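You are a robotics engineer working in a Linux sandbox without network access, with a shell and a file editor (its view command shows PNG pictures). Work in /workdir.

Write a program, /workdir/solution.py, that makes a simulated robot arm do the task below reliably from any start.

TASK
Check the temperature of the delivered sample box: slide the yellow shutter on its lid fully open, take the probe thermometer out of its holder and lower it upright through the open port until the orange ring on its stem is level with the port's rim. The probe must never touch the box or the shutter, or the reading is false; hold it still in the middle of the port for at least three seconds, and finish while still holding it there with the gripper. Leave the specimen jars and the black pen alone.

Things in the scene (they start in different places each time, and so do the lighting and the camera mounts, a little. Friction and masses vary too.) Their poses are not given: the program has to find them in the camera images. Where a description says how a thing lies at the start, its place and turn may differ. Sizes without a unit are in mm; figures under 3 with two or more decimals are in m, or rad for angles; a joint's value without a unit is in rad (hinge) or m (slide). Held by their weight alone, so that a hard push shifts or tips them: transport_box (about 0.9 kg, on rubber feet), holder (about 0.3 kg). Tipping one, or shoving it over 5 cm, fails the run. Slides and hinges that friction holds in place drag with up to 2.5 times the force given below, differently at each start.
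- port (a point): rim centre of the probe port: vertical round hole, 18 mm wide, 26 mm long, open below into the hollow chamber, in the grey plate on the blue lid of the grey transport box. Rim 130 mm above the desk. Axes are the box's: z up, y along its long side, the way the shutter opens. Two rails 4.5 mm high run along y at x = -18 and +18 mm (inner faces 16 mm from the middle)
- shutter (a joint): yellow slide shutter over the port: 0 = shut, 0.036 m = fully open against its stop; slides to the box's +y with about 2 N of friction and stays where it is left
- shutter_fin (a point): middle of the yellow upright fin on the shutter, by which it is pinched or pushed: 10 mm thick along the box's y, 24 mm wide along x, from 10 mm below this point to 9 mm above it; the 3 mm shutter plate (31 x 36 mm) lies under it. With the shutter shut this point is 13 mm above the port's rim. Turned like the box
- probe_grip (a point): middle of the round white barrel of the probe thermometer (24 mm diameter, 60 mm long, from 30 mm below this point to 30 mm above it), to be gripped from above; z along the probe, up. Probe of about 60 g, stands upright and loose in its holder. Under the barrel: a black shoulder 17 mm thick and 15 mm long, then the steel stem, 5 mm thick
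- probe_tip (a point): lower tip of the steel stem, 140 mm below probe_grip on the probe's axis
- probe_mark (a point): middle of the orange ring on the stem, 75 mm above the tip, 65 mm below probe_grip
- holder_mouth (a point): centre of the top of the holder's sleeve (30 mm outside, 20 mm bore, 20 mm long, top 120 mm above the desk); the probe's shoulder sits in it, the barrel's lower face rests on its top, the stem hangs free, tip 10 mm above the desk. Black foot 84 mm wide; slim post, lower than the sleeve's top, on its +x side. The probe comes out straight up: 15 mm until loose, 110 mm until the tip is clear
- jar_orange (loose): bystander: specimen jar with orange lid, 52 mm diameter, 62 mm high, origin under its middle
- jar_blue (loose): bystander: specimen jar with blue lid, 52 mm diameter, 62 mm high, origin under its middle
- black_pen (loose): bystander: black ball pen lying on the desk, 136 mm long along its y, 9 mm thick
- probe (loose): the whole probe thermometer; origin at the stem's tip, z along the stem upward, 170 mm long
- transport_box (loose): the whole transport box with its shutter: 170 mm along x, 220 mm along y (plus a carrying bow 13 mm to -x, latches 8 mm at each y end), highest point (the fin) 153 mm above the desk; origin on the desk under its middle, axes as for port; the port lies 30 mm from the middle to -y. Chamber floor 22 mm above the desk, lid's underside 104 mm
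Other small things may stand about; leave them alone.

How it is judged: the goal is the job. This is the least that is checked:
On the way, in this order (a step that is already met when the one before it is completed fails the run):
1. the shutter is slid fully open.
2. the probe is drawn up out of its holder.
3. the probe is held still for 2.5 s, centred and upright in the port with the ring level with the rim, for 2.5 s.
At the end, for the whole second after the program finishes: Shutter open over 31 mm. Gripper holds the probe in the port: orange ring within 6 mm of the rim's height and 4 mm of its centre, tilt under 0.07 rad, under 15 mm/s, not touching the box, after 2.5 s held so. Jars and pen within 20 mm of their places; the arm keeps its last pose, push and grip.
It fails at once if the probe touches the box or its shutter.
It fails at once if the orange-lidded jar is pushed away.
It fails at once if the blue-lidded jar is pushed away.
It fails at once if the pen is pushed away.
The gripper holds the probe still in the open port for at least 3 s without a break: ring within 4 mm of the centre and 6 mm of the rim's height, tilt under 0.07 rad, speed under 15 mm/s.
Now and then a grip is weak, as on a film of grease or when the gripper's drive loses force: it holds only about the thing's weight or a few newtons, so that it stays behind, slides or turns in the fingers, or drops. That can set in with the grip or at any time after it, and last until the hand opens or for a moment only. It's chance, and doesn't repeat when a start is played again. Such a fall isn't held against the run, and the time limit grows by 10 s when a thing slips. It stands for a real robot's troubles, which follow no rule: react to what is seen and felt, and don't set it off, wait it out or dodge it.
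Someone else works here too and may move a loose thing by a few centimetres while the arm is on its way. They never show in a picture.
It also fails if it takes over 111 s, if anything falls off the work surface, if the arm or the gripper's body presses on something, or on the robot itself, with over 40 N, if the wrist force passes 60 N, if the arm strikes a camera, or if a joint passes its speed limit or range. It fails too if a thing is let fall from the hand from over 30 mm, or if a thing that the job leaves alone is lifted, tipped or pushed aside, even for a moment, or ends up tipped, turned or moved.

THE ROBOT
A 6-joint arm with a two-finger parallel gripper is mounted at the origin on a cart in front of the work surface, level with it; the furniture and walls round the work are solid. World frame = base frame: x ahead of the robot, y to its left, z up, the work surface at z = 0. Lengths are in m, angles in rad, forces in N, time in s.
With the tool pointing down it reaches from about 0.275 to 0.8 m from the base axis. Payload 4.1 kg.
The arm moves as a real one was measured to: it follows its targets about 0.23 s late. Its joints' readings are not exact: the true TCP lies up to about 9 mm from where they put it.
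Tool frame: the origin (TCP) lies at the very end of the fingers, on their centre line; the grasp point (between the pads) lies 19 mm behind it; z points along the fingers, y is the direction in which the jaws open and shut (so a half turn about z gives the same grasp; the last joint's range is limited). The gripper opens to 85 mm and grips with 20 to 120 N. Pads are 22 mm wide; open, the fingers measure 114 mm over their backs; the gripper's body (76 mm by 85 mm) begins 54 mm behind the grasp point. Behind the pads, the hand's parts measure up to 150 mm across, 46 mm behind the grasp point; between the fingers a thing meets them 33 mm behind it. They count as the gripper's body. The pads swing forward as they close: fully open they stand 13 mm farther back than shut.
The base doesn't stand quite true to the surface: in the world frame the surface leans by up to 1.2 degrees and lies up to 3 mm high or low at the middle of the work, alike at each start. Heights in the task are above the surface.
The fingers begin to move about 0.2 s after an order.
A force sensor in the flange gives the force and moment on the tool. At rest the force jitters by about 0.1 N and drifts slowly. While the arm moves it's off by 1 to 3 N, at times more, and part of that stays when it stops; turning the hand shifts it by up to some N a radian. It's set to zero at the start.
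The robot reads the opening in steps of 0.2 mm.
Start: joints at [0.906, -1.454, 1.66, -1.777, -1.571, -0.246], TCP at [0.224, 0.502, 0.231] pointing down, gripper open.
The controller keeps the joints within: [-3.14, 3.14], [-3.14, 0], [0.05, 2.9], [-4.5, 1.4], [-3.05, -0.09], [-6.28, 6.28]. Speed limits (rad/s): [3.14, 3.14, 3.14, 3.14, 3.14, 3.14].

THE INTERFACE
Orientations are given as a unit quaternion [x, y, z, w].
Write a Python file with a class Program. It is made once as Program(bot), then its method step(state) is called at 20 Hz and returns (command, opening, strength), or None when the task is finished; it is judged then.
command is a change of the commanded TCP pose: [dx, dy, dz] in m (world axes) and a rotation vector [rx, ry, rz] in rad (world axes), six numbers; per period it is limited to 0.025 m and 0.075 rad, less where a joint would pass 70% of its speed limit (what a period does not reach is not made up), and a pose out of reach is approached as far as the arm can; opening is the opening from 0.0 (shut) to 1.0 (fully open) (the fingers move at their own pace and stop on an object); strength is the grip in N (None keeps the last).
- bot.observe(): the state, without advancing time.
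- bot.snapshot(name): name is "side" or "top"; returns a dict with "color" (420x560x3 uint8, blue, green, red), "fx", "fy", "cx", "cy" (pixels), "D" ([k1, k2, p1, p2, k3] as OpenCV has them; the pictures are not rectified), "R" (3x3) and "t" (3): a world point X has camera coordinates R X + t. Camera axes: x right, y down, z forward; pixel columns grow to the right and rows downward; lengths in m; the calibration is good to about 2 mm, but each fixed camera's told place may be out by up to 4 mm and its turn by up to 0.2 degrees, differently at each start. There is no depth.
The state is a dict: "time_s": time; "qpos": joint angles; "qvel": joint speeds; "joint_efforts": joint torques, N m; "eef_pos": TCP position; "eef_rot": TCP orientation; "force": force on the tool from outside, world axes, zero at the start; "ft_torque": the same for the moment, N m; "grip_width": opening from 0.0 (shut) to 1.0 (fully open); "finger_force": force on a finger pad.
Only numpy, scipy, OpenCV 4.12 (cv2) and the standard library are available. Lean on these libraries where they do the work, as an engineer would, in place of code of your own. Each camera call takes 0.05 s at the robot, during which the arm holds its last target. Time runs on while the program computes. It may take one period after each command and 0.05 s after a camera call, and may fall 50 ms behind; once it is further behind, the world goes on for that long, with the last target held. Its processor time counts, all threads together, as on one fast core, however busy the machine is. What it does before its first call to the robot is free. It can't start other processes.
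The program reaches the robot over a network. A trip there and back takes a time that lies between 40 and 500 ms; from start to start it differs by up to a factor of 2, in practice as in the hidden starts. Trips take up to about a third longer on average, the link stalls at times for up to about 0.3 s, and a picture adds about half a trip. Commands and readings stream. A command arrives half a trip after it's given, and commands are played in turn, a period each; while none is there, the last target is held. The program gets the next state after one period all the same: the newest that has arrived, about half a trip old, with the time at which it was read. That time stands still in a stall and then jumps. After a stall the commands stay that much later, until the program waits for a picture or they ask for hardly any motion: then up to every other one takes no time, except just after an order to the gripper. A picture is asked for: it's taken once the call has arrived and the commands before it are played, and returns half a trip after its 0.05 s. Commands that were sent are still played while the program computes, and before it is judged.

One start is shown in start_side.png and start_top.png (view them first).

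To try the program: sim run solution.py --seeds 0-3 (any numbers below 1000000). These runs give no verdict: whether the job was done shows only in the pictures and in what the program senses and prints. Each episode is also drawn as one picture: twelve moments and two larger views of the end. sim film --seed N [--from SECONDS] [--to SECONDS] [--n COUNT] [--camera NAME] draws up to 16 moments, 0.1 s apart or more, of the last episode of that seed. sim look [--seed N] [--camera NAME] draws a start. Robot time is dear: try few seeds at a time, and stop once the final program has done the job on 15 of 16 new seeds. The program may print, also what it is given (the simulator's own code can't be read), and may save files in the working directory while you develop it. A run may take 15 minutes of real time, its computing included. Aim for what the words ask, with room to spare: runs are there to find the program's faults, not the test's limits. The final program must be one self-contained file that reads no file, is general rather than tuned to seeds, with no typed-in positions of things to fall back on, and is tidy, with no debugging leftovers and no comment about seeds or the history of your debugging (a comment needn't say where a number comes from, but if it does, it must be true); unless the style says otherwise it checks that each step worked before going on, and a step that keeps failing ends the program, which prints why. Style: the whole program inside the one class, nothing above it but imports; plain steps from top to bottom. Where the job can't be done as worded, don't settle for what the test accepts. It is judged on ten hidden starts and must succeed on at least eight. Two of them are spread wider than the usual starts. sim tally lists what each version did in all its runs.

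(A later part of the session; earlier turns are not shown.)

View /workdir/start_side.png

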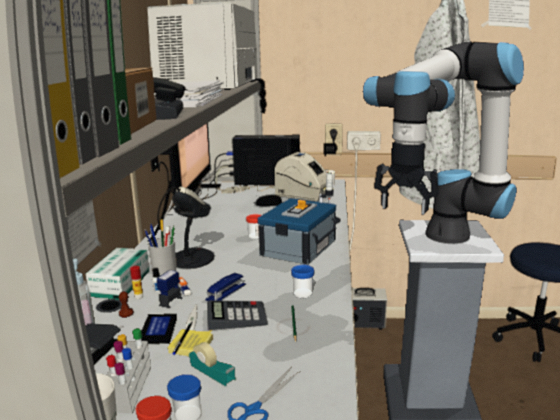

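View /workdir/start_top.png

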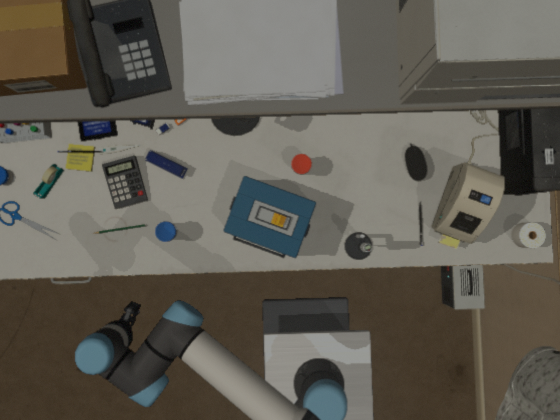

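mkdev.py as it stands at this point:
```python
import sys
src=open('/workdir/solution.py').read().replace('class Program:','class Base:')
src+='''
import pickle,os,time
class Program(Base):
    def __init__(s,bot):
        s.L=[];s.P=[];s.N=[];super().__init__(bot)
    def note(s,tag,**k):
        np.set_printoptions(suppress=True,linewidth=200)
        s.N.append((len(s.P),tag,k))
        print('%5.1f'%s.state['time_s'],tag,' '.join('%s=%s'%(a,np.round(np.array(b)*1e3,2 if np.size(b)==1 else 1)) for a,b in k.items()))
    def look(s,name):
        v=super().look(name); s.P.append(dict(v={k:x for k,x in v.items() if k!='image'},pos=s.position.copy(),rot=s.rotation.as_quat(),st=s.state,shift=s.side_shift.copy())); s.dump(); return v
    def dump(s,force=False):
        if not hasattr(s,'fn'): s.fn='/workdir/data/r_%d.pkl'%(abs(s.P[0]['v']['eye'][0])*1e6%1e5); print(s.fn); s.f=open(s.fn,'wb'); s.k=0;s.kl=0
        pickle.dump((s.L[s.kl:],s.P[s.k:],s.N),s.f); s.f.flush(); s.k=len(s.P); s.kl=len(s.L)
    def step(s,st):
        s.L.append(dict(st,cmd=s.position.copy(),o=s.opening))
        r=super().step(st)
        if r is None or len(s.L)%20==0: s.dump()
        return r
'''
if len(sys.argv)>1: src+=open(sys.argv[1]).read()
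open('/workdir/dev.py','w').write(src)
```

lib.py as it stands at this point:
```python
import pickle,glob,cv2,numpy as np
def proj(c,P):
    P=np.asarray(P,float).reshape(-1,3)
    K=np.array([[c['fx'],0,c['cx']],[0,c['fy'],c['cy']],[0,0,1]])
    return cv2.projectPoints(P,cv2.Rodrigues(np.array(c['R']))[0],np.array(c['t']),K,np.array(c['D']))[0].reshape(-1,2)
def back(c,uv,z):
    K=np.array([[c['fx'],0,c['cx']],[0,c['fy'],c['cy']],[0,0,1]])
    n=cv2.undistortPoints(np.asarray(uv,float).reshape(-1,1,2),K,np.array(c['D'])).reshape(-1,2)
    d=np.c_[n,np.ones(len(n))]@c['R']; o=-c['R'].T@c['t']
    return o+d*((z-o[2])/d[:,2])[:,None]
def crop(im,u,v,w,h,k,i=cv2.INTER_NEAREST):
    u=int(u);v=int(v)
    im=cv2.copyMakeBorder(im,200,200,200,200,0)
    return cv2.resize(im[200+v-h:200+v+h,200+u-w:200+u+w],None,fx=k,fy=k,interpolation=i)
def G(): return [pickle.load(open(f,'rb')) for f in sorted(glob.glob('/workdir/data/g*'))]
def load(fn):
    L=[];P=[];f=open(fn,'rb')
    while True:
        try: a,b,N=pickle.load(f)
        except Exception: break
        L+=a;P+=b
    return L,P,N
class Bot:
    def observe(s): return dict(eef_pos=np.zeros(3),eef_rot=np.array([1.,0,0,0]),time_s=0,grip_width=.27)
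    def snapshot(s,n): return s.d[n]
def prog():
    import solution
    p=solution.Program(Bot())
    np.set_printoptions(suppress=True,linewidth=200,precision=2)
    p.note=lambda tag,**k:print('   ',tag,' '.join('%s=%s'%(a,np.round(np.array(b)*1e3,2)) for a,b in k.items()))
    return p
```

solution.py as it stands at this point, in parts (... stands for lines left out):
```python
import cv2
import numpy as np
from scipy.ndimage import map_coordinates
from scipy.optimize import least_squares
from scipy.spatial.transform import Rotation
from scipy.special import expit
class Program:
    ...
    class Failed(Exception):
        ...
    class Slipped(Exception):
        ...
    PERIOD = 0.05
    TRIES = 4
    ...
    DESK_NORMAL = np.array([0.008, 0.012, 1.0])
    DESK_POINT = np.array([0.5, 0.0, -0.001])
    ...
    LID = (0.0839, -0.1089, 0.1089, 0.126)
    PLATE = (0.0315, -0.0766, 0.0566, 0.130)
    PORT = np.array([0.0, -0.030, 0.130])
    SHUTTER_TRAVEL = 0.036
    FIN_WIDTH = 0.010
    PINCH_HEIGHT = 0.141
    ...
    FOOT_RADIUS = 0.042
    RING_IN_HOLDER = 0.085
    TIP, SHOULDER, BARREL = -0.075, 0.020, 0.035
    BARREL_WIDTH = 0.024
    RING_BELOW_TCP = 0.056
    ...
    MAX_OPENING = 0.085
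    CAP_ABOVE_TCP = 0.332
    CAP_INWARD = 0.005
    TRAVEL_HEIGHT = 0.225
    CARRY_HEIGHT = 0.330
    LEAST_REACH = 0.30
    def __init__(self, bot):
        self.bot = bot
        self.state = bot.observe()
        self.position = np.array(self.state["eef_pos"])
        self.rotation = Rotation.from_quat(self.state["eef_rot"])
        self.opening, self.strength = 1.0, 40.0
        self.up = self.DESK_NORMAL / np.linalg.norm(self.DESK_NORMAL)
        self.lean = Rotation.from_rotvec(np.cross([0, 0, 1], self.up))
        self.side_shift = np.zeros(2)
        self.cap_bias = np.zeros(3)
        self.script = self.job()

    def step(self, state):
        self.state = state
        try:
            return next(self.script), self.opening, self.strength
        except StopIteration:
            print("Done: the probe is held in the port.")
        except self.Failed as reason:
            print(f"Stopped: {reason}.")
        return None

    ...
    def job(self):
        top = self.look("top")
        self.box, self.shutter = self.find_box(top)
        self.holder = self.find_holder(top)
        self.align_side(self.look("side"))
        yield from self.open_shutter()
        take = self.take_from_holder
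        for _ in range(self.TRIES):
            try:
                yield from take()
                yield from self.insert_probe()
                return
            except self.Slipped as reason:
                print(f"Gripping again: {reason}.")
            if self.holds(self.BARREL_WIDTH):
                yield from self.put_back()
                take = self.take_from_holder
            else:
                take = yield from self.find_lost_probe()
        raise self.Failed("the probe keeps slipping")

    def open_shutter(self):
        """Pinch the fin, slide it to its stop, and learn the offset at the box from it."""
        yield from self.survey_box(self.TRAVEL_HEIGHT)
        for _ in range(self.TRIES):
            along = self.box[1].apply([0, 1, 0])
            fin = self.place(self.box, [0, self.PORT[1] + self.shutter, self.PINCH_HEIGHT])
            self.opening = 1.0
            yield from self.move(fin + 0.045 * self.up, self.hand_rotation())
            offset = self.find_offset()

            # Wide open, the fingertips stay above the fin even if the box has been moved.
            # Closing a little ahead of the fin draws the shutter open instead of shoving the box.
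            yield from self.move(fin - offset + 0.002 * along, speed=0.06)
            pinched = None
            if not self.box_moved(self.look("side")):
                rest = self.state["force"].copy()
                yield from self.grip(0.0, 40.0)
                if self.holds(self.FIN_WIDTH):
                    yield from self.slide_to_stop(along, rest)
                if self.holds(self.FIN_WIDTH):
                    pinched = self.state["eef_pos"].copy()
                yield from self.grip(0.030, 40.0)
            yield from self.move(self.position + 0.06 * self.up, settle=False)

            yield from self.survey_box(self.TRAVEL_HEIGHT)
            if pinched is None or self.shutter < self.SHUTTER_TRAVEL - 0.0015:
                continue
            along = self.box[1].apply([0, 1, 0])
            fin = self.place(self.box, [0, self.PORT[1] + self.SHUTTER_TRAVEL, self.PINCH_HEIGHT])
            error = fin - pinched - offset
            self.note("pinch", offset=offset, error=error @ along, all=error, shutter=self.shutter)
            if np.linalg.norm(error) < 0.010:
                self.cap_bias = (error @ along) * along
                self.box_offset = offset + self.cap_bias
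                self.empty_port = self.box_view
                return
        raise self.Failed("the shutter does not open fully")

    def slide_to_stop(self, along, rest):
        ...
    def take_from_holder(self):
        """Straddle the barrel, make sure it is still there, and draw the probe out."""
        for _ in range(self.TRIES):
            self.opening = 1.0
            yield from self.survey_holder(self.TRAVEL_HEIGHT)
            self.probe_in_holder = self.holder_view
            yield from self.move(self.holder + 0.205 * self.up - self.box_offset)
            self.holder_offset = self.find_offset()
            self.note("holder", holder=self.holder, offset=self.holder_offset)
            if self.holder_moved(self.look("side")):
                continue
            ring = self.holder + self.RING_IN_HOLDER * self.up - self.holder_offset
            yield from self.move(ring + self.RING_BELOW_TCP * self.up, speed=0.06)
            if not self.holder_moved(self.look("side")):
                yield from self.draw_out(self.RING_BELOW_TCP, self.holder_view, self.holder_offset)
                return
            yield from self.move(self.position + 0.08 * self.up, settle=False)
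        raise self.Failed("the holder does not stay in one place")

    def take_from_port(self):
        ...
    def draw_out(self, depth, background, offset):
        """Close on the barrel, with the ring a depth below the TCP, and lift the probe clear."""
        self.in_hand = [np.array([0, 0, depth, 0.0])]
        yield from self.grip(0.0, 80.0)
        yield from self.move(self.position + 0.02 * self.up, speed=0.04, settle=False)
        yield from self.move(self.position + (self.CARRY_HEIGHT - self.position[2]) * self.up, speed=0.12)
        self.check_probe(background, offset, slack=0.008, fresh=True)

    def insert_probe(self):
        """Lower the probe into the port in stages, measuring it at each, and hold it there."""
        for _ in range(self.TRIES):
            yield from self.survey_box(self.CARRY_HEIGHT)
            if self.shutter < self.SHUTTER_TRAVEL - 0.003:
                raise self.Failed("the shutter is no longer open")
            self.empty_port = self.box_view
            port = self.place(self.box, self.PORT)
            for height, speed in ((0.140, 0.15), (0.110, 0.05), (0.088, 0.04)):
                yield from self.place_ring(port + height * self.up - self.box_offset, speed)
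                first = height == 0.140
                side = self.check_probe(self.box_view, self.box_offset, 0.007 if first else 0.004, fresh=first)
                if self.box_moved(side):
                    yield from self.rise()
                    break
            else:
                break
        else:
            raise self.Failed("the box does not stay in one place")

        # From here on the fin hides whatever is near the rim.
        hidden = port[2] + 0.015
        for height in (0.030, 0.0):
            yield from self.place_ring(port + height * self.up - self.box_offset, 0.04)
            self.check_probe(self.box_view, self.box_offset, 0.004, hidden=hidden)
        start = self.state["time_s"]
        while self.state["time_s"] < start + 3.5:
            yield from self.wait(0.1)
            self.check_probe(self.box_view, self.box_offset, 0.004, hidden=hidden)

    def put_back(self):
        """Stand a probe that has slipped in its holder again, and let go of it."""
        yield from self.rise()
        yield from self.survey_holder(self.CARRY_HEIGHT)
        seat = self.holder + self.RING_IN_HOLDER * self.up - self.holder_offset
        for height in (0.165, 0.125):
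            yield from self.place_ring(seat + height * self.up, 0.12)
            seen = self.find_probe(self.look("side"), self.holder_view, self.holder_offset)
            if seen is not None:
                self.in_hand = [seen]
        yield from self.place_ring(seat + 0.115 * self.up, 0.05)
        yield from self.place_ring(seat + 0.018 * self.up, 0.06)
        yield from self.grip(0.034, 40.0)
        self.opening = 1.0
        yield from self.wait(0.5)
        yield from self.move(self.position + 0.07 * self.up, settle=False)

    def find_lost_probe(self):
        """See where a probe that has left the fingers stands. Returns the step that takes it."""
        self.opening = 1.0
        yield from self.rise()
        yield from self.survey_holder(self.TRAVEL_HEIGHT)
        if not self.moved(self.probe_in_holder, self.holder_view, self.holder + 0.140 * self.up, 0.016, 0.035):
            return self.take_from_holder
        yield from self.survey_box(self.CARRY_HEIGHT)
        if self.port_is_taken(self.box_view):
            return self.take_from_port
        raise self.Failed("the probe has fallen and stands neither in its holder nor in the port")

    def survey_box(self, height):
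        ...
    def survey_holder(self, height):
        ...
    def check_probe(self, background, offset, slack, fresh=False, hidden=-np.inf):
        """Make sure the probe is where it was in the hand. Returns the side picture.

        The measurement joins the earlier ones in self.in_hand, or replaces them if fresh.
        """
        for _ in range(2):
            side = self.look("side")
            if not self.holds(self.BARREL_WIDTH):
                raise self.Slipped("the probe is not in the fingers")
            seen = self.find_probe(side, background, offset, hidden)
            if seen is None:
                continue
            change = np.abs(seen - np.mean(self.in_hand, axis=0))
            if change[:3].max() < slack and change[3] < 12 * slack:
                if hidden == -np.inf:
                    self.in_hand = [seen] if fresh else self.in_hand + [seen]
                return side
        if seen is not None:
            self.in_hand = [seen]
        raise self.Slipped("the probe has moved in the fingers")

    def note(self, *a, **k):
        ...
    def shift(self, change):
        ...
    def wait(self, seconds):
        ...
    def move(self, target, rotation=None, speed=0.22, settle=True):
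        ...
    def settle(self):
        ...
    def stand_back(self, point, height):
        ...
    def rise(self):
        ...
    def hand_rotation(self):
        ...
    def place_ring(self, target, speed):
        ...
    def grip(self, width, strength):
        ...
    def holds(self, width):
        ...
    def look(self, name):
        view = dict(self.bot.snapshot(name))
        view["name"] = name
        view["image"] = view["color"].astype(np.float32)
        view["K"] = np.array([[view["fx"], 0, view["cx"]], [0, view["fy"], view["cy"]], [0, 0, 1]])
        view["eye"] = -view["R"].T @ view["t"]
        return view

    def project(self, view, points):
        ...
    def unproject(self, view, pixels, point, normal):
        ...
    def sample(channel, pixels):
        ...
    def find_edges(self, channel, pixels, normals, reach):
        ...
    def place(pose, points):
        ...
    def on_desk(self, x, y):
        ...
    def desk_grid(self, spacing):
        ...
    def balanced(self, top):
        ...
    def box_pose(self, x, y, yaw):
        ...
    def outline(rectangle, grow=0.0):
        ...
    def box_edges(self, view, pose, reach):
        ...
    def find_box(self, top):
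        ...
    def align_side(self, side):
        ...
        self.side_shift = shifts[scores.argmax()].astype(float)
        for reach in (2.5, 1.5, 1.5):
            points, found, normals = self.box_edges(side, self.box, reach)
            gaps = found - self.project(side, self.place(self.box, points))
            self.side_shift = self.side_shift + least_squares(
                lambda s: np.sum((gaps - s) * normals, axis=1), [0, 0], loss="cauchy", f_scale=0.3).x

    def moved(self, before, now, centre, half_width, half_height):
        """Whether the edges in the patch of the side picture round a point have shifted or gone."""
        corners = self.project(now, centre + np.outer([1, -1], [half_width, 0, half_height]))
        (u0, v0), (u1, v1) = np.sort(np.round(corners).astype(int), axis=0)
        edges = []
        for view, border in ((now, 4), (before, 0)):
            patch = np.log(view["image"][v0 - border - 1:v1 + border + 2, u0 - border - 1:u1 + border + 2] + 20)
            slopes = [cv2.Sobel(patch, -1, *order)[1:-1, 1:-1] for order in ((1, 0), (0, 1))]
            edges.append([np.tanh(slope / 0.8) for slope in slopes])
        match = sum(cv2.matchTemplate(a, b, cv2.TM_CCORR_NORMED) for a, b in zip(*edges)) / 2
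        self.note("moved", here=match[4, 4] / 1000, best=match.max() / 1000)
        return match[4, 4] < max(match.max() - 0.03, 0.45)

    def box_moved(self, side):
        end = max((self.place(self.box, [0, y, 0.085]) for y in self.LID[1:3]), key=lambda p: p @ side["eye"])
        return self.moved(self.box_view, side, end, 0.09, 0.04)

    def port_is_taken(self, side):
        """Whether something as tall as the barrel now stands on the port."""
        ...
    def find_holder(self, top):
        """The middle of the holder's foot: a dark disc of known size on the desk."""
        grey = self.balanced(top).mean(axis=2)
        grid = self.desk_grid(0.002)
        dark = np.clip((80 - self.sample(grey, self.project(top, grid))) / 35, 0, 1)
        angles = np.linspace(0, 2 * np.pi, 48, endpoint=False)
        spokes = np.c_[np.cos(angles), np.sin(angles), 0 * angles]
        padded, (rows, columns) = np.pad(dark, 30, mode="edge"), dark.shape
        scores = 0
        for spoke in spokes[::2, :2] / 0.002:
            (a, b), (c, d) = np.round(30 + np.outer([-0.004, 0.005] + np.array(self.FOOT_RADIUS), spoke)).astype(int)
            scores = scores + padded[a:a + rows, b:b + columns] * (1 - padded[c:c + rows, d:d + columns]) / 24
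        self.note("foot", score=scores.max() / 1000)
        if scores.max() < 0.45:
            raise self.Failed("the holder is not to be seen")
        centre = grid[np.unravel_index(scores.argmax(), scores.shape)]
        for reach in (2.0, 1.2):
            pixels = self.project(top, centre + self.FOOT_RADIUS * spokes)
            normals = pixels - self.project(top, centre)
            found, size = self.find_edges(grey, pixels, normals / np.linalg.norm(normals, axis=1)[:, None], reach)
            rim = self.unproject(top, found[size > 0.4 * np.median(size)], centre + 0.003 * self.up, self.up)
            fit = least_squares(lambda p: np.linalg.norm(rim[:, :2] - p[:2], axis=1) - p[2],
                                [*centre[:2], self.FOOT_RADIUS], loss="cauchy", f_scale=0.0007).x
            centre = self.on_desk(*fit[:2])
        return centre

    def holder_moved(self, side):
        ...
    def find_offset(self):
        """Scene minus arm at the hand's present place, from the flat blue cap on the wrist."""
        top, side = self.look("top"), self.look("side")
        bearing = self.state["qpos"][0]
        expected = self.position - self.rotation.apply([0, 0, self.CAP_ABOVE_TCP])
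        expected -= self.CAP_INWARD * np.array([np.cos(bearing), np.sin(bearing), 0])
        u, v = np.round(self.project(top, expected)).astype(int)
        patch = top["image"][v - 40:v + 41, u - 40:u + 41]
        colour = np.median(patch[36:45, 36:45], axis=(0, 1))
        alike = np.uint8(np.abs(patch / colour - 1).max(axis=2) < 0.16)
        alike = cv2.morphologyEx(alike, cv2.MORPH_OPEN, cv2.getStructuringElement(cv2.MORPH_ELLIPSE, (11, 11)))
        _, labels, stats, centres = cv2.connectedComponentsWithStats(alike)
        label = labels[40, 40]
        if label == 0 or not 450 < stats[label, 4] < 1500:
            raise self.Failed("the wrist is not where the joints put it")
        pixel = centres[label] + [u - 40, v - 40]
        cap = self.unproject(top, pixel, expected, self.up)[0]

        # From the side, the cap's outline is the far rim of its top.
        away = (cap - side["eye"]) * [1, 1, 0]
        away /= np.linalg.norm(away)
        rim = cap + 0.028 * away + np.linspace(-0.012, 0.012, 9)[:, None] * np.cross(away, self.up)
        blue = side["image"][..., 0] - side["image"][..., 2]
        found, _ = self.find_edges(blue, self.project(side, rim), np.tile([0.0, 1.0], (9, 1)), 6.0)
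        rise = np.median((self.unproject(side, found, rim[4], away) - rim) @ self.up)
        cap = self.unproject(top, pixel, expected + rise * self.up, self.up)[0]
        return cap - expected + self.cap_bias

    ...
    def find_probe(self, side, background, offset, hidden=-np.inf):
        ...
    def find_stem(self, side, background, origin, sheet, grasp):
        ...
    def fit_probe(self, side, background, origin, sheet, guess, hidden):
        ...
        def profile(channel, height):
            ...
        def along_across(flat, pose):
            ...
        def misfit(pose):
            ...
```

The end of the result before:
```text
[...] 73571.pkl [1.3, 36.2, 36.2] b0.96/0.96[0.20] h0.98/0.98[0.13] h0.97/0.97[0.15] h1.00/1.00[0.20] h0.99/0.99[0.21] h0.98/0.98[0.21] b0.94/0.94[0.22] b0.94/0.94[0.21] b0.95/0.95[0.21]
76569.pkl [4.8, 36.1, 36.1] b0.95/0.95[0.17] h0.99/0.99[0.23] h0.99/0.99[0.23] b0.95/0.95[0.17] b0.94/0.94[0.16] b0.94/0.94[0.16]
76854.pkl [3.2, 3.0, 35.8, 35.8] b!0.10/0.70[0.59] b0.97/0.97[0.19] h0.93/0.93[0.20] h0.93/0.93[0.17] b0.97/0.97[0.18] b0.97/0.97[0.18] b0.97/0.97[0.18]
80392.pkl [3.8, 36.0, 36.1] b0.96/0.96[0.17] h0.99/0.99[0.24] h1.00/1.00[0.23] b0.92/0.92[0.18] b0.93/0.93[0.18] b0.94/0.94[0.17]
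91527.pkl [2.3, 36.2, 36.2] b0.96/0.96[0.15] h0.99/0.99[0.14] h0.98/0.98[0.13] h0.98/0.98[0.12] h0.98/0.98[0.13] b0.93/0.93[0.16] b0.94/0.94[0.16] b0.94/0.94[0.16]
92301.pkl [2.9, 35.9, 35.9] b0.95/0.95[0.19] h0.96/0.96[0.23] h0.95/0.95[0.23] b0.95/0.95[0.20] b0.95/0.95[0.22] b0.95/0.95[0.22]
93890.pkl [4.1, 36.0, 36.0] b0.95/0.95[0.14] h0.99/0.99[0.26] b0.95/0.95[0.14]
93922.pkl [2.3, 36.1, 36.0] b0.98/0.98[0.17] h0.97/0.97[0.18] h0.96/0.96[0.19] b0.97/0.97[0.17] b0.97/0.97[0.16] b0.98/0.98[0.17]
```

```bash
cd /workdir; python3 mkdev.py x_fault.py; echo "MODE='port'" >> dev.py; cp dev.py dev_port.py; sim run dev_port.py --seeds 14 > log_port.txt 2>&1; grep -vE "foot" log_port.txt;  python3 mkdev.py; sim run dev.py --seeds 16-23 > log6.txt 2>&1;  grep -E "^seed.*: |peaks|Done|Stopped|Gripping|pinch|Error|r_" log6.txt
```

```text
seed 14: ran (82.39 s, 0.06 s of it while the program computed)
  peaks (forces smoothed over 0.04 s; joint_speed as a share of its limit): {'wrist_N': 12.33, 'joint_speed': 0.25}
  printed:
    /workdir/data/r_67717.pkl
      4.4 box pos=[559.2 -15.9  -1.3] yaw=291.45 shutter=4.19 shift=[-1.8 -0.5]
      9.6 moved here=0.85 best=0.85
     20.5 box pos=[559.1 -14.4  -1.3] yaw=288.67 shutter=36.24 shift=[-1.8 -0.5]
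     20.5 pinch offset=[-3.3 -1.1 -0.3] error=-1.25 all=[ 0.7 -1.1 -0. ] shutter=36.24
     26.5 holder holder=[609.8 257.   -5. ] offset=[-0.9 -2.3  0.3]
     26.5 moved here=0.97 best=0.97
     29.8 moved here=0.97 best=0.97
     34.5 probe seen=[-0.8 -0.  57.8  1.2] q=[77.1 77.4]
     37.5 box pos=[559.  -14.4  -1.3] yaw=287.92 shutter=36.18 shift=[-1.8 -0.5]
     40.2 probe seen=[-1.4 -0.  58.1 -8.4] q=[77.  75.9]
     40.2 moved here=0.76 best=0.76
     42.0 probe seen=[-1.4  0.  58.2 -8.3] q=[80.5 80.2]
     42.0 moved here=0.78 best=0.78
     43.8 probe seen=[-1.   0.  57.5  3.8] q=[76.2 77.8]
     43.8 moved here=0.78 best=0.78
    Gripping again: the probe is not in the fingers.
     51.7 moved here=0.26 best=0.45
     55.2 box pos=[559.  -14.4  -1.3] yaw=287.84 shutter=36.12 shift=[-1.8 -0.5]
     55.2 port change=[47.5 52.1 44.2 45.3 58.7 67.5 66.8 66.8 71.3 69.9]
     63.7 probe seen=[  0.6  -0.   65.  -74.2] q=[80.3 80.2]
     65.7 box pos=[559.  -14.3  -1.3] yaw=287.83 shutter=36.1 shift=[-1.8 -0.5]
     68.4 probe seen=[  1.   -0.   64.8 -75.6] q=[75.2 75.3]
     68.4 moved here=0.76 best=0.76
     70.3 probe seen=[  1.1  -0.   64.8 -82.2] q=[80.3 80.3]
     70.3 moved here=0.75 best=0.75
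     72.1 probe seen=[  1.1   0.   64.2 -66.2] q=[73.2 74.2]
     72.1 moved here=0.76 best=0.76
     74.8 probe seen=[  1.   -0.   64.6 -74.7] q=[77.88]
     76.8 probe seen=[  0.9   0.   64.8 -74.7] q=[76.79]
     77.4 probe seen=[  0.9   0.   64.7 -74.7] q=[75.36]
     77.9 probe seen=[  1.   -0.   64.8 -74.7] q=[76.13]
     78.6 probe seen=[  1.    0.   64.8 -74.7] q=[74.83]
     79.2 probe seen=[  1.3   0.   64.8 -74.7] q=[76.47]
     79.8 probe seen=[  1.    0.   64.7 -74.7] q=[76.37]
     80.5 probe seen=[  0.9   0.   64.7 -74.7] q=[75.87]
    Done: the probe is held in the port.
seed 14 drawn, picture: /workdir/pics/film_31_14.png
1 run
seed 16: ran (49.95 s, 0.06 s of it while the program computed)
  peaks (forces smoothed over 0.04 s; joint_speed as a share of its limit): {'wrist_N': 12.94, 'joint_speed': 0.25}; upsets: ['transport_box was moved 20 mm at 3.4 s']
    /workdir/data/r_66836.pkl
     20.0 pinch offset=[-1.9 -7.6  0.9] error=-2.43 all=[-0.  -2.4  0. ] shutter=36.05
    Done: the probe is held in the port.
seed 17: ran (48.91 s, 0.07 s of it while the program computed)
  peaks (forces smoothed over 0.04 s; joint_speed as a share of its limit): {'wrist_N': 16.88, 'joint_speed': 0.29}
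    /workdir/data/r_89480.pkl
     18.3 pinch offset=[-1.6 -1.8  0.3] error=-0.84 all=[ 0.3 -0.9  0.1] shutter=35.98
    Done: the probe is held in the port.
seed 18: ran (59.54 s, 0.08 s of it while the program computed)
  peaks (forces smoothed over 0.04 s; joint_speed as a share of its limit): {'wrist_N': 15.55, 'joint_speed': 0.32}; upsets: ['transport_box was moved 35 mm at 6.6 s']
    /workdir/data/r_61842.pkl
     27.3 pinch offset=[-0.8  1.8  0.1] error=-1.15 all=[-0.1 -1.2  0. ] shutter=35.92
    Done: the probe is held in the port.
seed 19: ran (50.98 s, 0.1 s of it while the program computed)
  peaks (forces smoothed over 0.04 s; joint_speed as a share of its limit): {'wrist_N': 16.18, 'joint_speed': 0.26}
    /workdir/data/r_71931.pkl
     19.8 pinch offset=[-0.1  0.7 -1.6] error=-0.07 all=[ 0.1 -0.1 -0.1] shutter=36.08
    Done: the probe is held in the port.
seed 20: ran (50.26 s, 0.09 s of it while the program computed)
  peaks (forces smoothed over 0.04 s; joint_speed as a share of its limit): {'wrist_N': 14.71, 'joint_speed': 0.28}; upsets: ['transport_box was moved 26 mm at 3.5 s']
    /workdir/data/r_97844.pkl
     19.6 pinch offset=[ -2.9 -11.5   0.7] error=0.16 all=[ 0.3  0.2 -0. ] shutter=36.33
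    Done: the probe is held in the port.
seed 21: ran (47.28 s, 0.06 s of it while the program computed)
  peaks (forces smoothed over 0.04 s; joint_speed as a share of its limit): {'wrist_N': 17.62, 'joint_speed': 0.22}
    /workdir/data/r_90589.pkl
     17.1 pinch offset=[ 5.1 -1.  -0.3] error=1.58 all=[ 0.8  1.4 -0. ] shutter=36.01
    Done: the probe is held in the port.
seed 22: ran (48.7 s, 0.07 s of it while the program computed)
  peaks (forces smoothed over 0.04 s; joint_speed as a share of its limit): {'wrist_N': 13.07, 'joint_speed': 0.28}
    /workdir/data/r_95263.pkl
     19.3 pinch offset=[-3.2 -5.5 -0.1] error=-1.66 all=[ 0.7 -1.6 -0. ] shutter=36.09
    Done: the probe is held in the port.
seed 23: ran (53.15 s, 0.08 s of it while the program computed)
  peaks (forces smoothed over 0.04 s; joint_speed as a share of its limit): {'wrist_N': 12.7, 'joint_speed': 0.19}; upsets: ['transport_box was moved 27 mm at 2.9 s']
    /workdir/data/r_75088.pkl
     20.6 pinch offset=[ 3.  -3.   2.4] error=-3.62 all=[-0.8 -3.5  0.1] shutter=36.05
    Done: the probe is held in the port.
seed 16 drawn, picture: /workdir/pics/film_39_16.png
seed 17 drawn, picture: /workdir/pics/film_39_17.png
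seed 18 drawn, picture: /workdir/pics/film_39_18.png
seed 19 drawn, picture: /workdir/pics/film_39_19.png
seed 20 drawn, picture: /workdir/pics/film_39_20.png
seed 21 drawn, picture: /workdir/pics/film_39_21.png
seed 22 drawn, picture: /workdir/pics/film_39_22.png
seed 23 drawn, picture: /workdir/pics/film_39_23.png
```

```bash
cd /workdir; cat > chk.py <<'E'
import sys
from lib import *
for f in sys.argv[1:]:
    L,P,N=load(f)
    w=np.array([l['grip_width']*85 for l in L]);ff=np.array([l['finger_force'] for l in L]);z=np.array([l['eef_pos'][2] for l in L]);t=np.array([l['time_s'] for l in L]);T=np.array([l['ft_torque'][:2] for l in L]);o=np.array([l['o'] for l in L])
    pin=(abs(w-9)<2)&(o==0);pr=(abs(w-22.5)<2)&(o==0)&(z>.16)
    ins=pr&(t>t[-1]-9)&(z<.275); g=np.where((abs(w-22.5)<2)&(o==0)&(t>20))[0][0]
    pf=[k for n,tg,k in N if tg=='probe'];S=np.array([k['seen'] for k in pf])*1e3
    print(f[7:],'pinchF %.0f-%.0f probeF %.0f-%.0f'%(np.percentile(ff[pin],5),ff[pin].max(),ff[pr].min(),ff[pr].max()),'ins dT %.3f'%np.abs(T[ins]-np.median(T[ins],0)).max(),'grip dT',np.round(T[g+8]-T[g-20],2),'ring x %.1f..%.1f z %.1f..%.1f tilt %.0f..%.0f q>=%.0f'%(S[1:,0].min(),S[1:,0].max(),S[:,2].min(),S[:,2].max(),S[:,3].min(),S[:,3].max(),min(max(k['q']) for k in pf)*1e3),'foot %.2f'%min(k['score']*1e3 for n,tg,k in N if tg=='foot'),'mv',[round(float(k['here'])*1e3,2) for n,tg,k in N if tg=='moved' and k['here']<.0008])
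E
python3 chk.py $(ls -tr data/r_*)
```

```text
Traceback (most recent call last):
  File "/workdir/chk.py", line 8, in <module>
    pf=[k for n,tg,k in N if tg=='probe'];S=np.array([k['seen'] for k in pf])*1e3
                                                      ~^^^^^^^^
KeyError: 'seen'
```

```bash
cd /workdir; python3 chk.py $(ls -tr data/r_* | tail -n +3)
```

```text
76569.pkl pinchF 39-40 probeF 78-78 ins dT 0.030 grip dT [0.06 0.07] ring x -0.1..1.7 z 54.9..55.6 tilt -15..5 q>=67 foot 0.90 mv []
76854.pkl pinchF 39-40 probeF 78-78 ins dT 0.017 grip dT [-0.01  0.08] ring x -1.5..-0.6 z 56.2..57.6 tilt -17..31 q>=62 foot 0.89 mv [0.37]
93922.pkl pinchF 39-40 probeF 19-19 ins dT 0.027 grip dT [ 0.01 -0.02] ring x -2.3..-1.2 z 54.6..56.5 tilt -12..1 q>=73 foot 0.91 mv []
66746.pkl pinchF 39-41 probeF 78-78 ins dT 0.025 grip dT [0.01 0.04] ring x 1.2..2.3 z 54.8..56.6 tilt -20..14 q>=55 foot 0.88 mv [0.56]
80392.pkl pinchF 39-41 probeF 78-78 ins dT 0.652 grip dT [0.05 0.07] ring x -0.8..0.4 z 55.4..56.5 tilt -8..7 q>=69 foot 0.88 mv []
69687.pkl pinchF 39-40 probeF 78-79 ins dT 0.765 grip dT [0.35 0.05] ring x -0.3..1.3 z 54.8..56.2 tilt -15..3 q>=66 foot 0.91 mv []
92301.pkl pinchF 39-40 probeF 78-79 ins dT 0.999 grip dT [0.03 0.05] ring x -1.5..-0.5 z 57.5..58.8 tilt -4..5 q>=71 foot 0.90 mv []
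64213.pkl pinchF 39-41 probeF 78-79 ins dT 0.864 grip dT [0.03 0.01] ring x -3.2..-2.1 z 57.8..59.8 tilt -3..20 q>=65 foot 0.93 mv [0.25]
73571.pkl pinchF 39-40 probeF 78-78 ins dT 0.044 grip dT [-0.22  0.05] ring x -2.1..-1.0 z 57.3..58.7 tilt 1..11 q>=58 foot 0.93 mv []
91527.pkl pinchF 39-40 probeF 78-78 ins dT 0.025 grip dT [-0.02 -0.02] ring x -12.7..1.3 z 56.6..72.1 tilt -3..130 q>=61 foot 0.83 mv []
70079.pkl pinchF 39-40 probeF 78-78 ins dT 0.028 grip dT [0.03 0.04] ring x -1.1..1.3 z 54.3..56.1 tilt -18..11 q>=60 foot 0.88 mv []
67717.pkl pinchF 39-40 probeF 78-78 ins dT 0.016 grip dT [ 0.04 -0.02] ring x -1.4..1.3 z 57.5..65.0 tilt -82..4 q>=74 foot 0.61 mv [0.76, 0.78, 0.78, 0.26, 0.76, 0.75, 0.76]
89480.pkl pinchF 39-40 probeF 78-78 ins dT 0.041 grip dT [-0.04  0.05] ring x 0.5..2.5 z 59.0..59.7 tilt -10..6 q>=63 foot 0.99 mv []
71931.pkl pinchF 39-40 probeF 78-78 ins dT 0.018 grip dT [0.02 0.03] ring x -1.3..-0.6 z 55.7..57.0 tilt 0..22 q>=69 foot 0.85 mv []
61842.pkl pinchF 39-40 probeF 78-78 ins dT 0.027 grip dT [-0.14  0.03] ring x -1.8..-1.1 z 56.9..58.7 tilt 3..37 q>=66 foot 0.61 mv [0.05]
66836.pkl pinchF 39-40 probeF 78-78 ins dT 0.053 grip dT [-0.01 -0.02] ring x -2.0..0.4 z 56.6..57.4 tilt -7..4 q>=74 foot 0.98 mv []
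90589.pkl pinchF 39-40 probeF 78-78 ins dT 0.038 grip dT [-0.01 -0.01] ring x -1.2..-0.4 z 55.0..57.4 tilt -3..9 q>=68 foot 0.88 mv []
97844.pkl pinchF 39-40 probeF 78-78 ins dT 0.021 grip dT [-0.19 -0.01] ring x -2.1..-1.3 z 55.4..57.0 tilt -1..15 q>=73 foot 0.93 mv []
75088.pkl pinchF 39-40 probeF 78-78 ins dT 0.029 grip dT [-0.03  0.01] ring x -1.6..-0.5 z 56.3..57.4 tilt -14..6 q>=69 foot 0.57 mv []
95263.pkl pinchF 39-40 probeF 78-78 ins dT 0.030 grip dT [0.01 0.06] ring x -2.8..-1.9 z 55.5..57.0 tilt -13..22 q>=70 foot 0.96 mv []
```

```bash
cd /workdir; python3 -c "
from lib import *
L,P,N=load('data/r_93922.pkl')
print([(round(l['time_s'],2),round(l['grip_width']*85,1),round(l['finger_force'],1)) for l in L if 27.5<l['time_s']<30][::2])
O=[]
for f in ('67717','61842','75088'):
    L,P,N=load('data/r_%s.pkl'%f)
    n=min([x for x in N if x[1]=='foot'],key=lambda x:x[2]['score'])[0];print(n)
    O.append(cv2.resize(P[n-1]['v']['color'][100:300,120:460],None,fx=2.3,fy=2.3))
cv2.imwrite('t.png',np.vstack(O))
"
```

View /workdir/t.png

```text
[(27.53, 84.9, 0.0), (27.59, 84.9, 0.0), (27.72, 84.9, 0.0), (27.83, 82.6, 0.0), (27.86, 79.5, 0.0), (28.03, 55.0, 0.0), (28.13, 39.8, 0.0), (28.24, 23.0, 39.1), (28.32, 22.1, 78.1), (28.44, 22.1, 78.3), (28.54, 23.2, 23.8), (28.61, 23.4, 19.2), (28.73, 23.4, 18.8), (28.81, 23.4, 18.8), (28.93, 23.4, 18.8), (29.04, 23.4, 18.8), (29.13, 23.4, 18.8), (29.24, 23.4, 18.8), (29.33, 23.4, 18.8), (29.43, 23.4, 18.8), (29.53, 23.4, 18.8), (29.62, 23.4, 18.8), (29.74, 23.4, 18.8), (29.83, 23.4, 18.8), (29.92, 23.4, 18.8)]
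10
15
10
```

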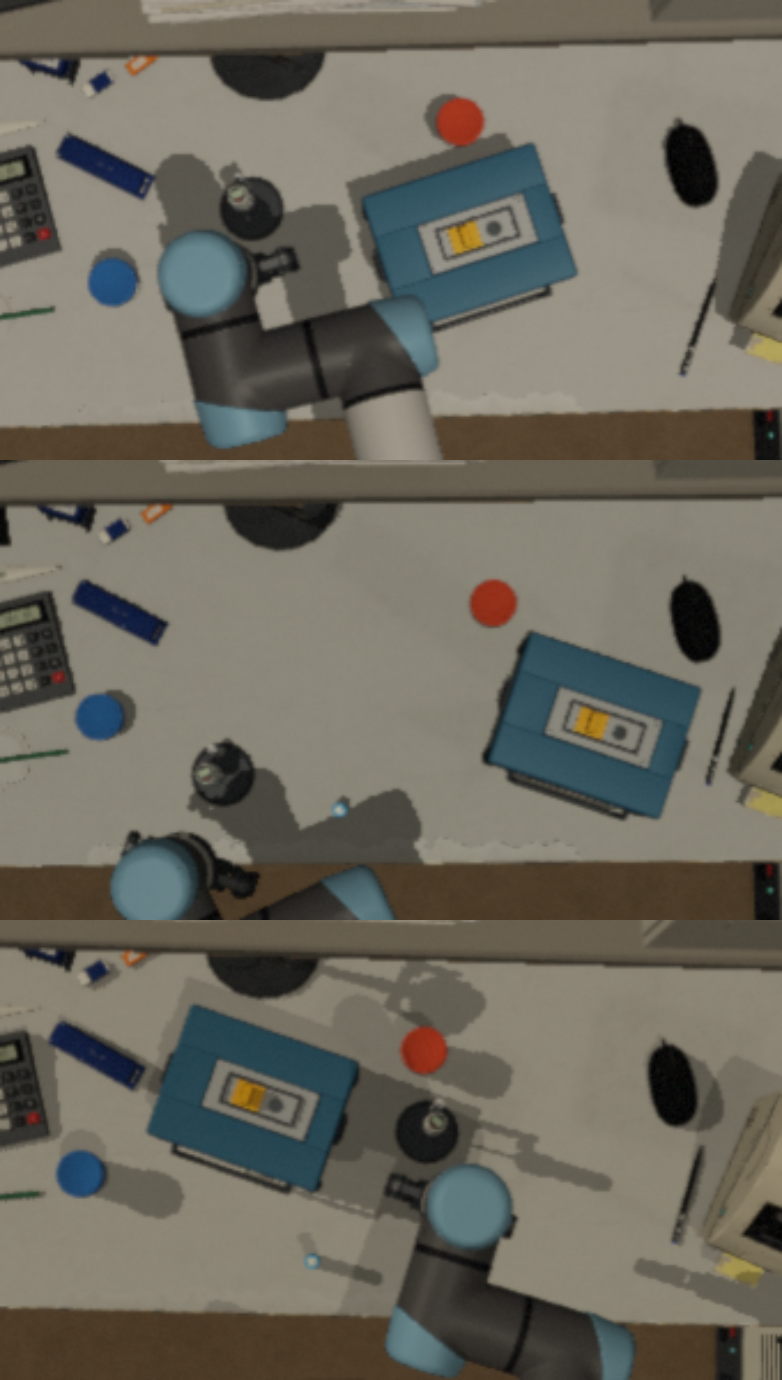

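```bash
cd /workdir; cat > edit3.py <<'E'
s=open('solution.py').read()
def between(a,b,new):
    global s
    i=s.index(a);j=s.index(b,i) if b else len(s);s=s[:i]+new+s[j:]
def rep(a,b):
    global s
    assert s.count(a)==1,a;s=s.replace(a,b)
between("        dark = np.clip((80","        self.note(\"foot\"",'''        shade = np.log(self.sample(grey, self.project(top, grid)) + 10)
        padded, (rows, columns) = np.pad(shade, 30, mode="edge"), shade.shape
        angles = np.linspace(0, 2 * np.pi, 48, endpoint=False)
        spokes = np.c_[np.cos(angles), np.sin(angles), np.zeros(48)]
        radii = self.FOOT_RADIUS + np.array([-0.004, 0.005])
        scores = 0
        for spoke in spokes[::2, :2] / 0.002:
            inner, outer = (padded[i:i + rows, j:j + columns]
                            for i, j in np.round(30 + np.outer(radii, spoke)).astype(int))
            scores = scores + np.clip((outer - inner) / 0.35, 0, 1) * (inner < np.log(80)) / 24
''')
rep('self.note("foot", score=scores.max() / 1000)','self.note("foot", score=scores.max() / 1000, second=(scores * (np.linalg.norm(grid - grid[np.unravel_index(scores.argmax(), scores.shape)], axis=2) > .015)).max() / 1000)')
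rep("if scores.max() < 0.45:","if scores.max() < 0.55:")
rep('''        view["name"] = name
''','''        self.state = self.bot.observe()
        view["name"] = name
''')
between("    def moved(","        corners = self",'''    def match_edges(self, before, now, centre, half_width, half_height):
        """How alike the edges round a point are in two side pictures, for shifts of up to 4 pixels."""
''')
between("        match = sum(","    def box_moved",'''        return sum(cv2.matchTemplate(a, b, cv2.TM_CCORR_NORMED) for a, b in zip(*edges)) / 2

    def moved(self, before, now, centre, half_width, half_height):
        match = self.match_edges(before, now, centre, half_width, half_height)
        self.note("moved", here=match[4, 4] / 1000, best=match.max() / 1000)
        return match[4, 4] < max(match.max() - 0.03, 0.45)

''')
rep('''        if not self.moved(self.probe_in_holder, self.holder_view, self.holder + 0.140 * self.up, 0.016, 0.035):
''','''        barrel = self.holder + 0.150 * self.up
        self.note("presence", m=self.match_edges(self.full_holder, self.holder_view, barrel, 0.015, 0.030).max() / 1000)
        if self.match_edges(self.full_holder, self.holder_view, barrel, 0.015, 0.030).max() > 0.65:
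''')
rep("self.probe_in_holder = self.holder_view","self.full_holder = self.holder_view")
rep('''            if self.holds(self.BARREL_WIDTH):
                yield from self.put_back()
                take''','''            if self.holds(self.BARREL_WIDTH) and (yield from self.put_back()):
                take''')
rep('''        """Stand a probe that has slipped in its holder again, and let go of it."""''','''        """Stand a slipped probe in its holder again and let go. False if it is lost on the way."""''')
rep('''        yield from self.place_ring(seat + 0.115 * self.up, 0.05)
''','''        if not self.holds(self.BARREL_WIDTH):
            return False
        yield from self.place_ring(seat + 0.115 * self.up, 0.05)
''')
rep('''        yield from self.move(self.position + 0.07 * self.up, settle=False)
''','''        yield from self.move(self.position + 0.07 * self.up, settle=False)
        return True
''')
rep('''        yield from self.grip(0.0, 80.0)
''','''        for _ in range(self.TRIES):
            yield from self.grip(0.0, 80.0)
            if not self.holds(self.BARREL_WIDTH) or self.state["finger_force"] > 50:
                break
            print("Closing again: the fingers have lost force.")
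            yield from self.grip(0.060, 80.0)
        else:
            raise self.Failed("the fingers keep losing force")
''')
rep('''        hidden = port[2] + 0.015
''','''        hidden = port[2] + 0.015
        self.moments = []
''')
rep('''            yield from self.wait(0.1)
            self.check_probe(self.box_view, self.box_offset, 0.004, hidden=hidden)
''','''            yield from self.wait(0.1)
            self.check_probe(self.box_view, self.box_offset, 0.004, hidden=hidden)

        moment = np.ptp(self.moments, axis=0).max()
        if moment > 0.25:
            raise self.Failed("the wrist felt the probe touch the box, so the reading is false")
        error = 1000 * (self.place((self.position + self.box_offset, self.rotation), self.latest[:3]) - port)
        print(f"Done: the ring is seen {np.hypot(*error[:2]):.1f} mm from the port's centre and "
              f"{error[2]:+.1f} mm from its rim; the wrist moment stayed within {moment:.2f} N m.")
''')
rep('''        except StopIteration:
            print("Done: the probe is held in the port.")
        except self.Failed as reason:
            print(f"Stopped: {reason}.")
        return None
''','''        except StopIteration:
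            return None
        except self.Failed as reason:
            print(f"Stopped: {reason}.")
            return None
''')
rep('''        self.state = state
''','''        self.state = state
        self.moments.append(state["ft_torque"][:2])
''')
rep('''            change = np.abs(seen - np''','''            self.latest = seen
            change = np.abs(seen - np''')
rep('''        self.side_shift = np.zeros(2)
        self.cap_bias = np.zeros(3)
''','''        self.moments = []

        # What the job finds out as it goes.
        self.box = self.shutter = self.holder = None
        self.side_shift = np.zeros(2)  # pixels that make the side camera agree with the top one
        self.cap_bias = np.zeros(3)  # what the pinch adds to an offset taken from the wrist cap
        self.box_offset = self.holder_offset = None
        self.box_view = self.holder_view = self.empty_port = self.full_holder = None  # side pictures
        self.in_hand = self.latest = None  # measurements of the held probe, see find_probe

''')
rep('''        label = labels[40, 40]
''','''        label = labels[40, 40]
        self.note("caparea", a=stats[label, 4] / 1000)
''')
open('solution.py','w').write(s)
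E
python3 edit3.py; cp solution.py src.py; sed -i "s#/workdir/solution.py#/workdir/src.py#" mkdev.py; sed -i 's/import solution/import src as solution/' lib.py
cat > t5.py <<'E'
from lib import *
p=prog();rec=[]
p.note=lambda tag,**k:rec.append(k)
from scipy.spatial.transform import Rotation as Ro
def V(d):
    p.bot.d={d['v']['name']:d['v']};p.side_shift=d['shift'];return p.look(d['v']['name'])
for f in sorted(glob.glob('data/r_*')):
    L,P,N=load(f);out=[];H=[]
    for n,tag,k in N:
        if tag=='foot' and (n==1 or P[n]['v']['name']=='side'):
            H.append(p.find_holder(V(P[n-1])));out.append('%.2f/%.2f'%(rec[-1]['score']*1e3,rec[-1]['second']*1e3));ref=n
        if tag=='holder':
            a,b=P[n-2],P[n-1]
            p.bot.d={a['v']['name']:a['v'],b['v']['name']:b['v']}
            if len(p.bot.d)==2:
                p.position=a['pos'];p.rotation=Ro.from_quat(a['rot']);p.bot.observe=lambda:a['st'];p.find_offset();out.append('cap%d'%(rec[-1]['a']*1e3))
    last=[n for n,t,k in N if t=='box'][-1]
    full=[n for n,t,k in N if t=='foot'][-1]
    m=p.match_edges(V(P[full]),V(P[last-1]),H[-1]+.15*p.up,.015,.03).max()
    m2=p.match_edges(V(P[full]),V(P[[n for n,t,k in N if t=='box'][0]-1]),H[-1]+.15*p.up,.015,.03).max()
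    print(f[7:],*out,np.ptp(H,axis=0)*1e3,'empty %.2f full %.2f'%(m,m2))
E
python3 t5.py
```

```text
61842.pkl 0.96/0.67 0.96/0.67 cap632 [0.  0.2 0. ] empty 0.28 full 0.84
64213.pkl 0.96/0.65 0.96/0.67 cap651 [0.04 0.02 0.  ] empty 0.58 full 0.95
66746.pkl 0.95/0.66 0.95/0.65 cap688 [0.01 0.   0.  ] empty 0.30 full 0.48
66836.pkl 1.00/0.66 1.00/0.66 cap689 [0.03 0.01 0.  ] empty 0.31 full 0.98
67717.pkl 0.99/0.67 0.98/0.66 cap756 1.00/0.67 [0.14 0.06 0.  ] empty 0.98 full 0.55
67908.pkl 1.00/0.66 cap628 [0. 0. 0.] empty 0.46 full 0.99
69687.pkl 1.00/0.74 0.99/0.74 cap827 [0. 0. 0.] empty 0.45 full 0.99
70079.pkl 0.96/0.61 0.96/0.60 cap668 0.96/0.60 0.96/0.60 cap669 [0.06 0.05 0.  ] empty 0.44 full 0.99
71931.pkl 0.96/0.62 0.96/0.64 cap619 [0.08 0.05 0.  ] empty 0.31 full 0.99
73571.pkl 1.00/0.66 1.00/0.66 cap645 1.00/0.65 1.00/0.66 cap651 [0.2  0.62 0.01] empty 0.32 full 0.90
75088.pkl 1.00/0.65 1.00/0.63 cap766 [0.04 0.12 0.  ] empty 0.34 full 0.99
76569.pkl 0.96/0.61 0.96/0.61 cap699 [0.02 0.02 0.  ] empty 0.41 full 0.99
76854.pkl 1.00/0.72 1.00/0.72 cap735 [0.   0.02 0.  ] empty 0.24 full 0.79
80392.pkl 0.92/0.64 0.92/0.61 cap623 [0.01 0.01 0.  ] empty 0.32 full 0.89
89480.pkl 1.00/0.59 1.00/0.60 cap759 [0.   0.01 0.  ] empty 0.45 full 0.99
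90589.pkl 0.96/0.71 0.96/0.70 cap676 [0.   0.02 0.  ] empty 0.32 full 0.99
91527.pkl 0.96/0.59 0.96/0.60 cap690 0.96/0.59 0.96/0.60 cap693 [0.1  0.15 0.  ] empty 0.43 full 0.93
92301.pkl 1.00/0.63 1.00/0.64 cap582 [0.04 0.02 0.  ] empty 0.24 full 0.98
93890.pkl 0.96/0.65 cap702 [0. 0. 0.] empty 0.47 full 0.98
93922.pkl 1.00/0.66 1.00/0.67 cap655 [0.06 0.04 0.  ] empty 0.44 full 0.96
95263.pkl 0.96/0.62 0.96/0.63 cap626 [0. 0. 0.] empty 0.18 full 0.99
97844.pkl 0.96/0.68 0.96/0.63 cap784 [0.03 0.02 0.  ] empty 0.56 full 0.98
```

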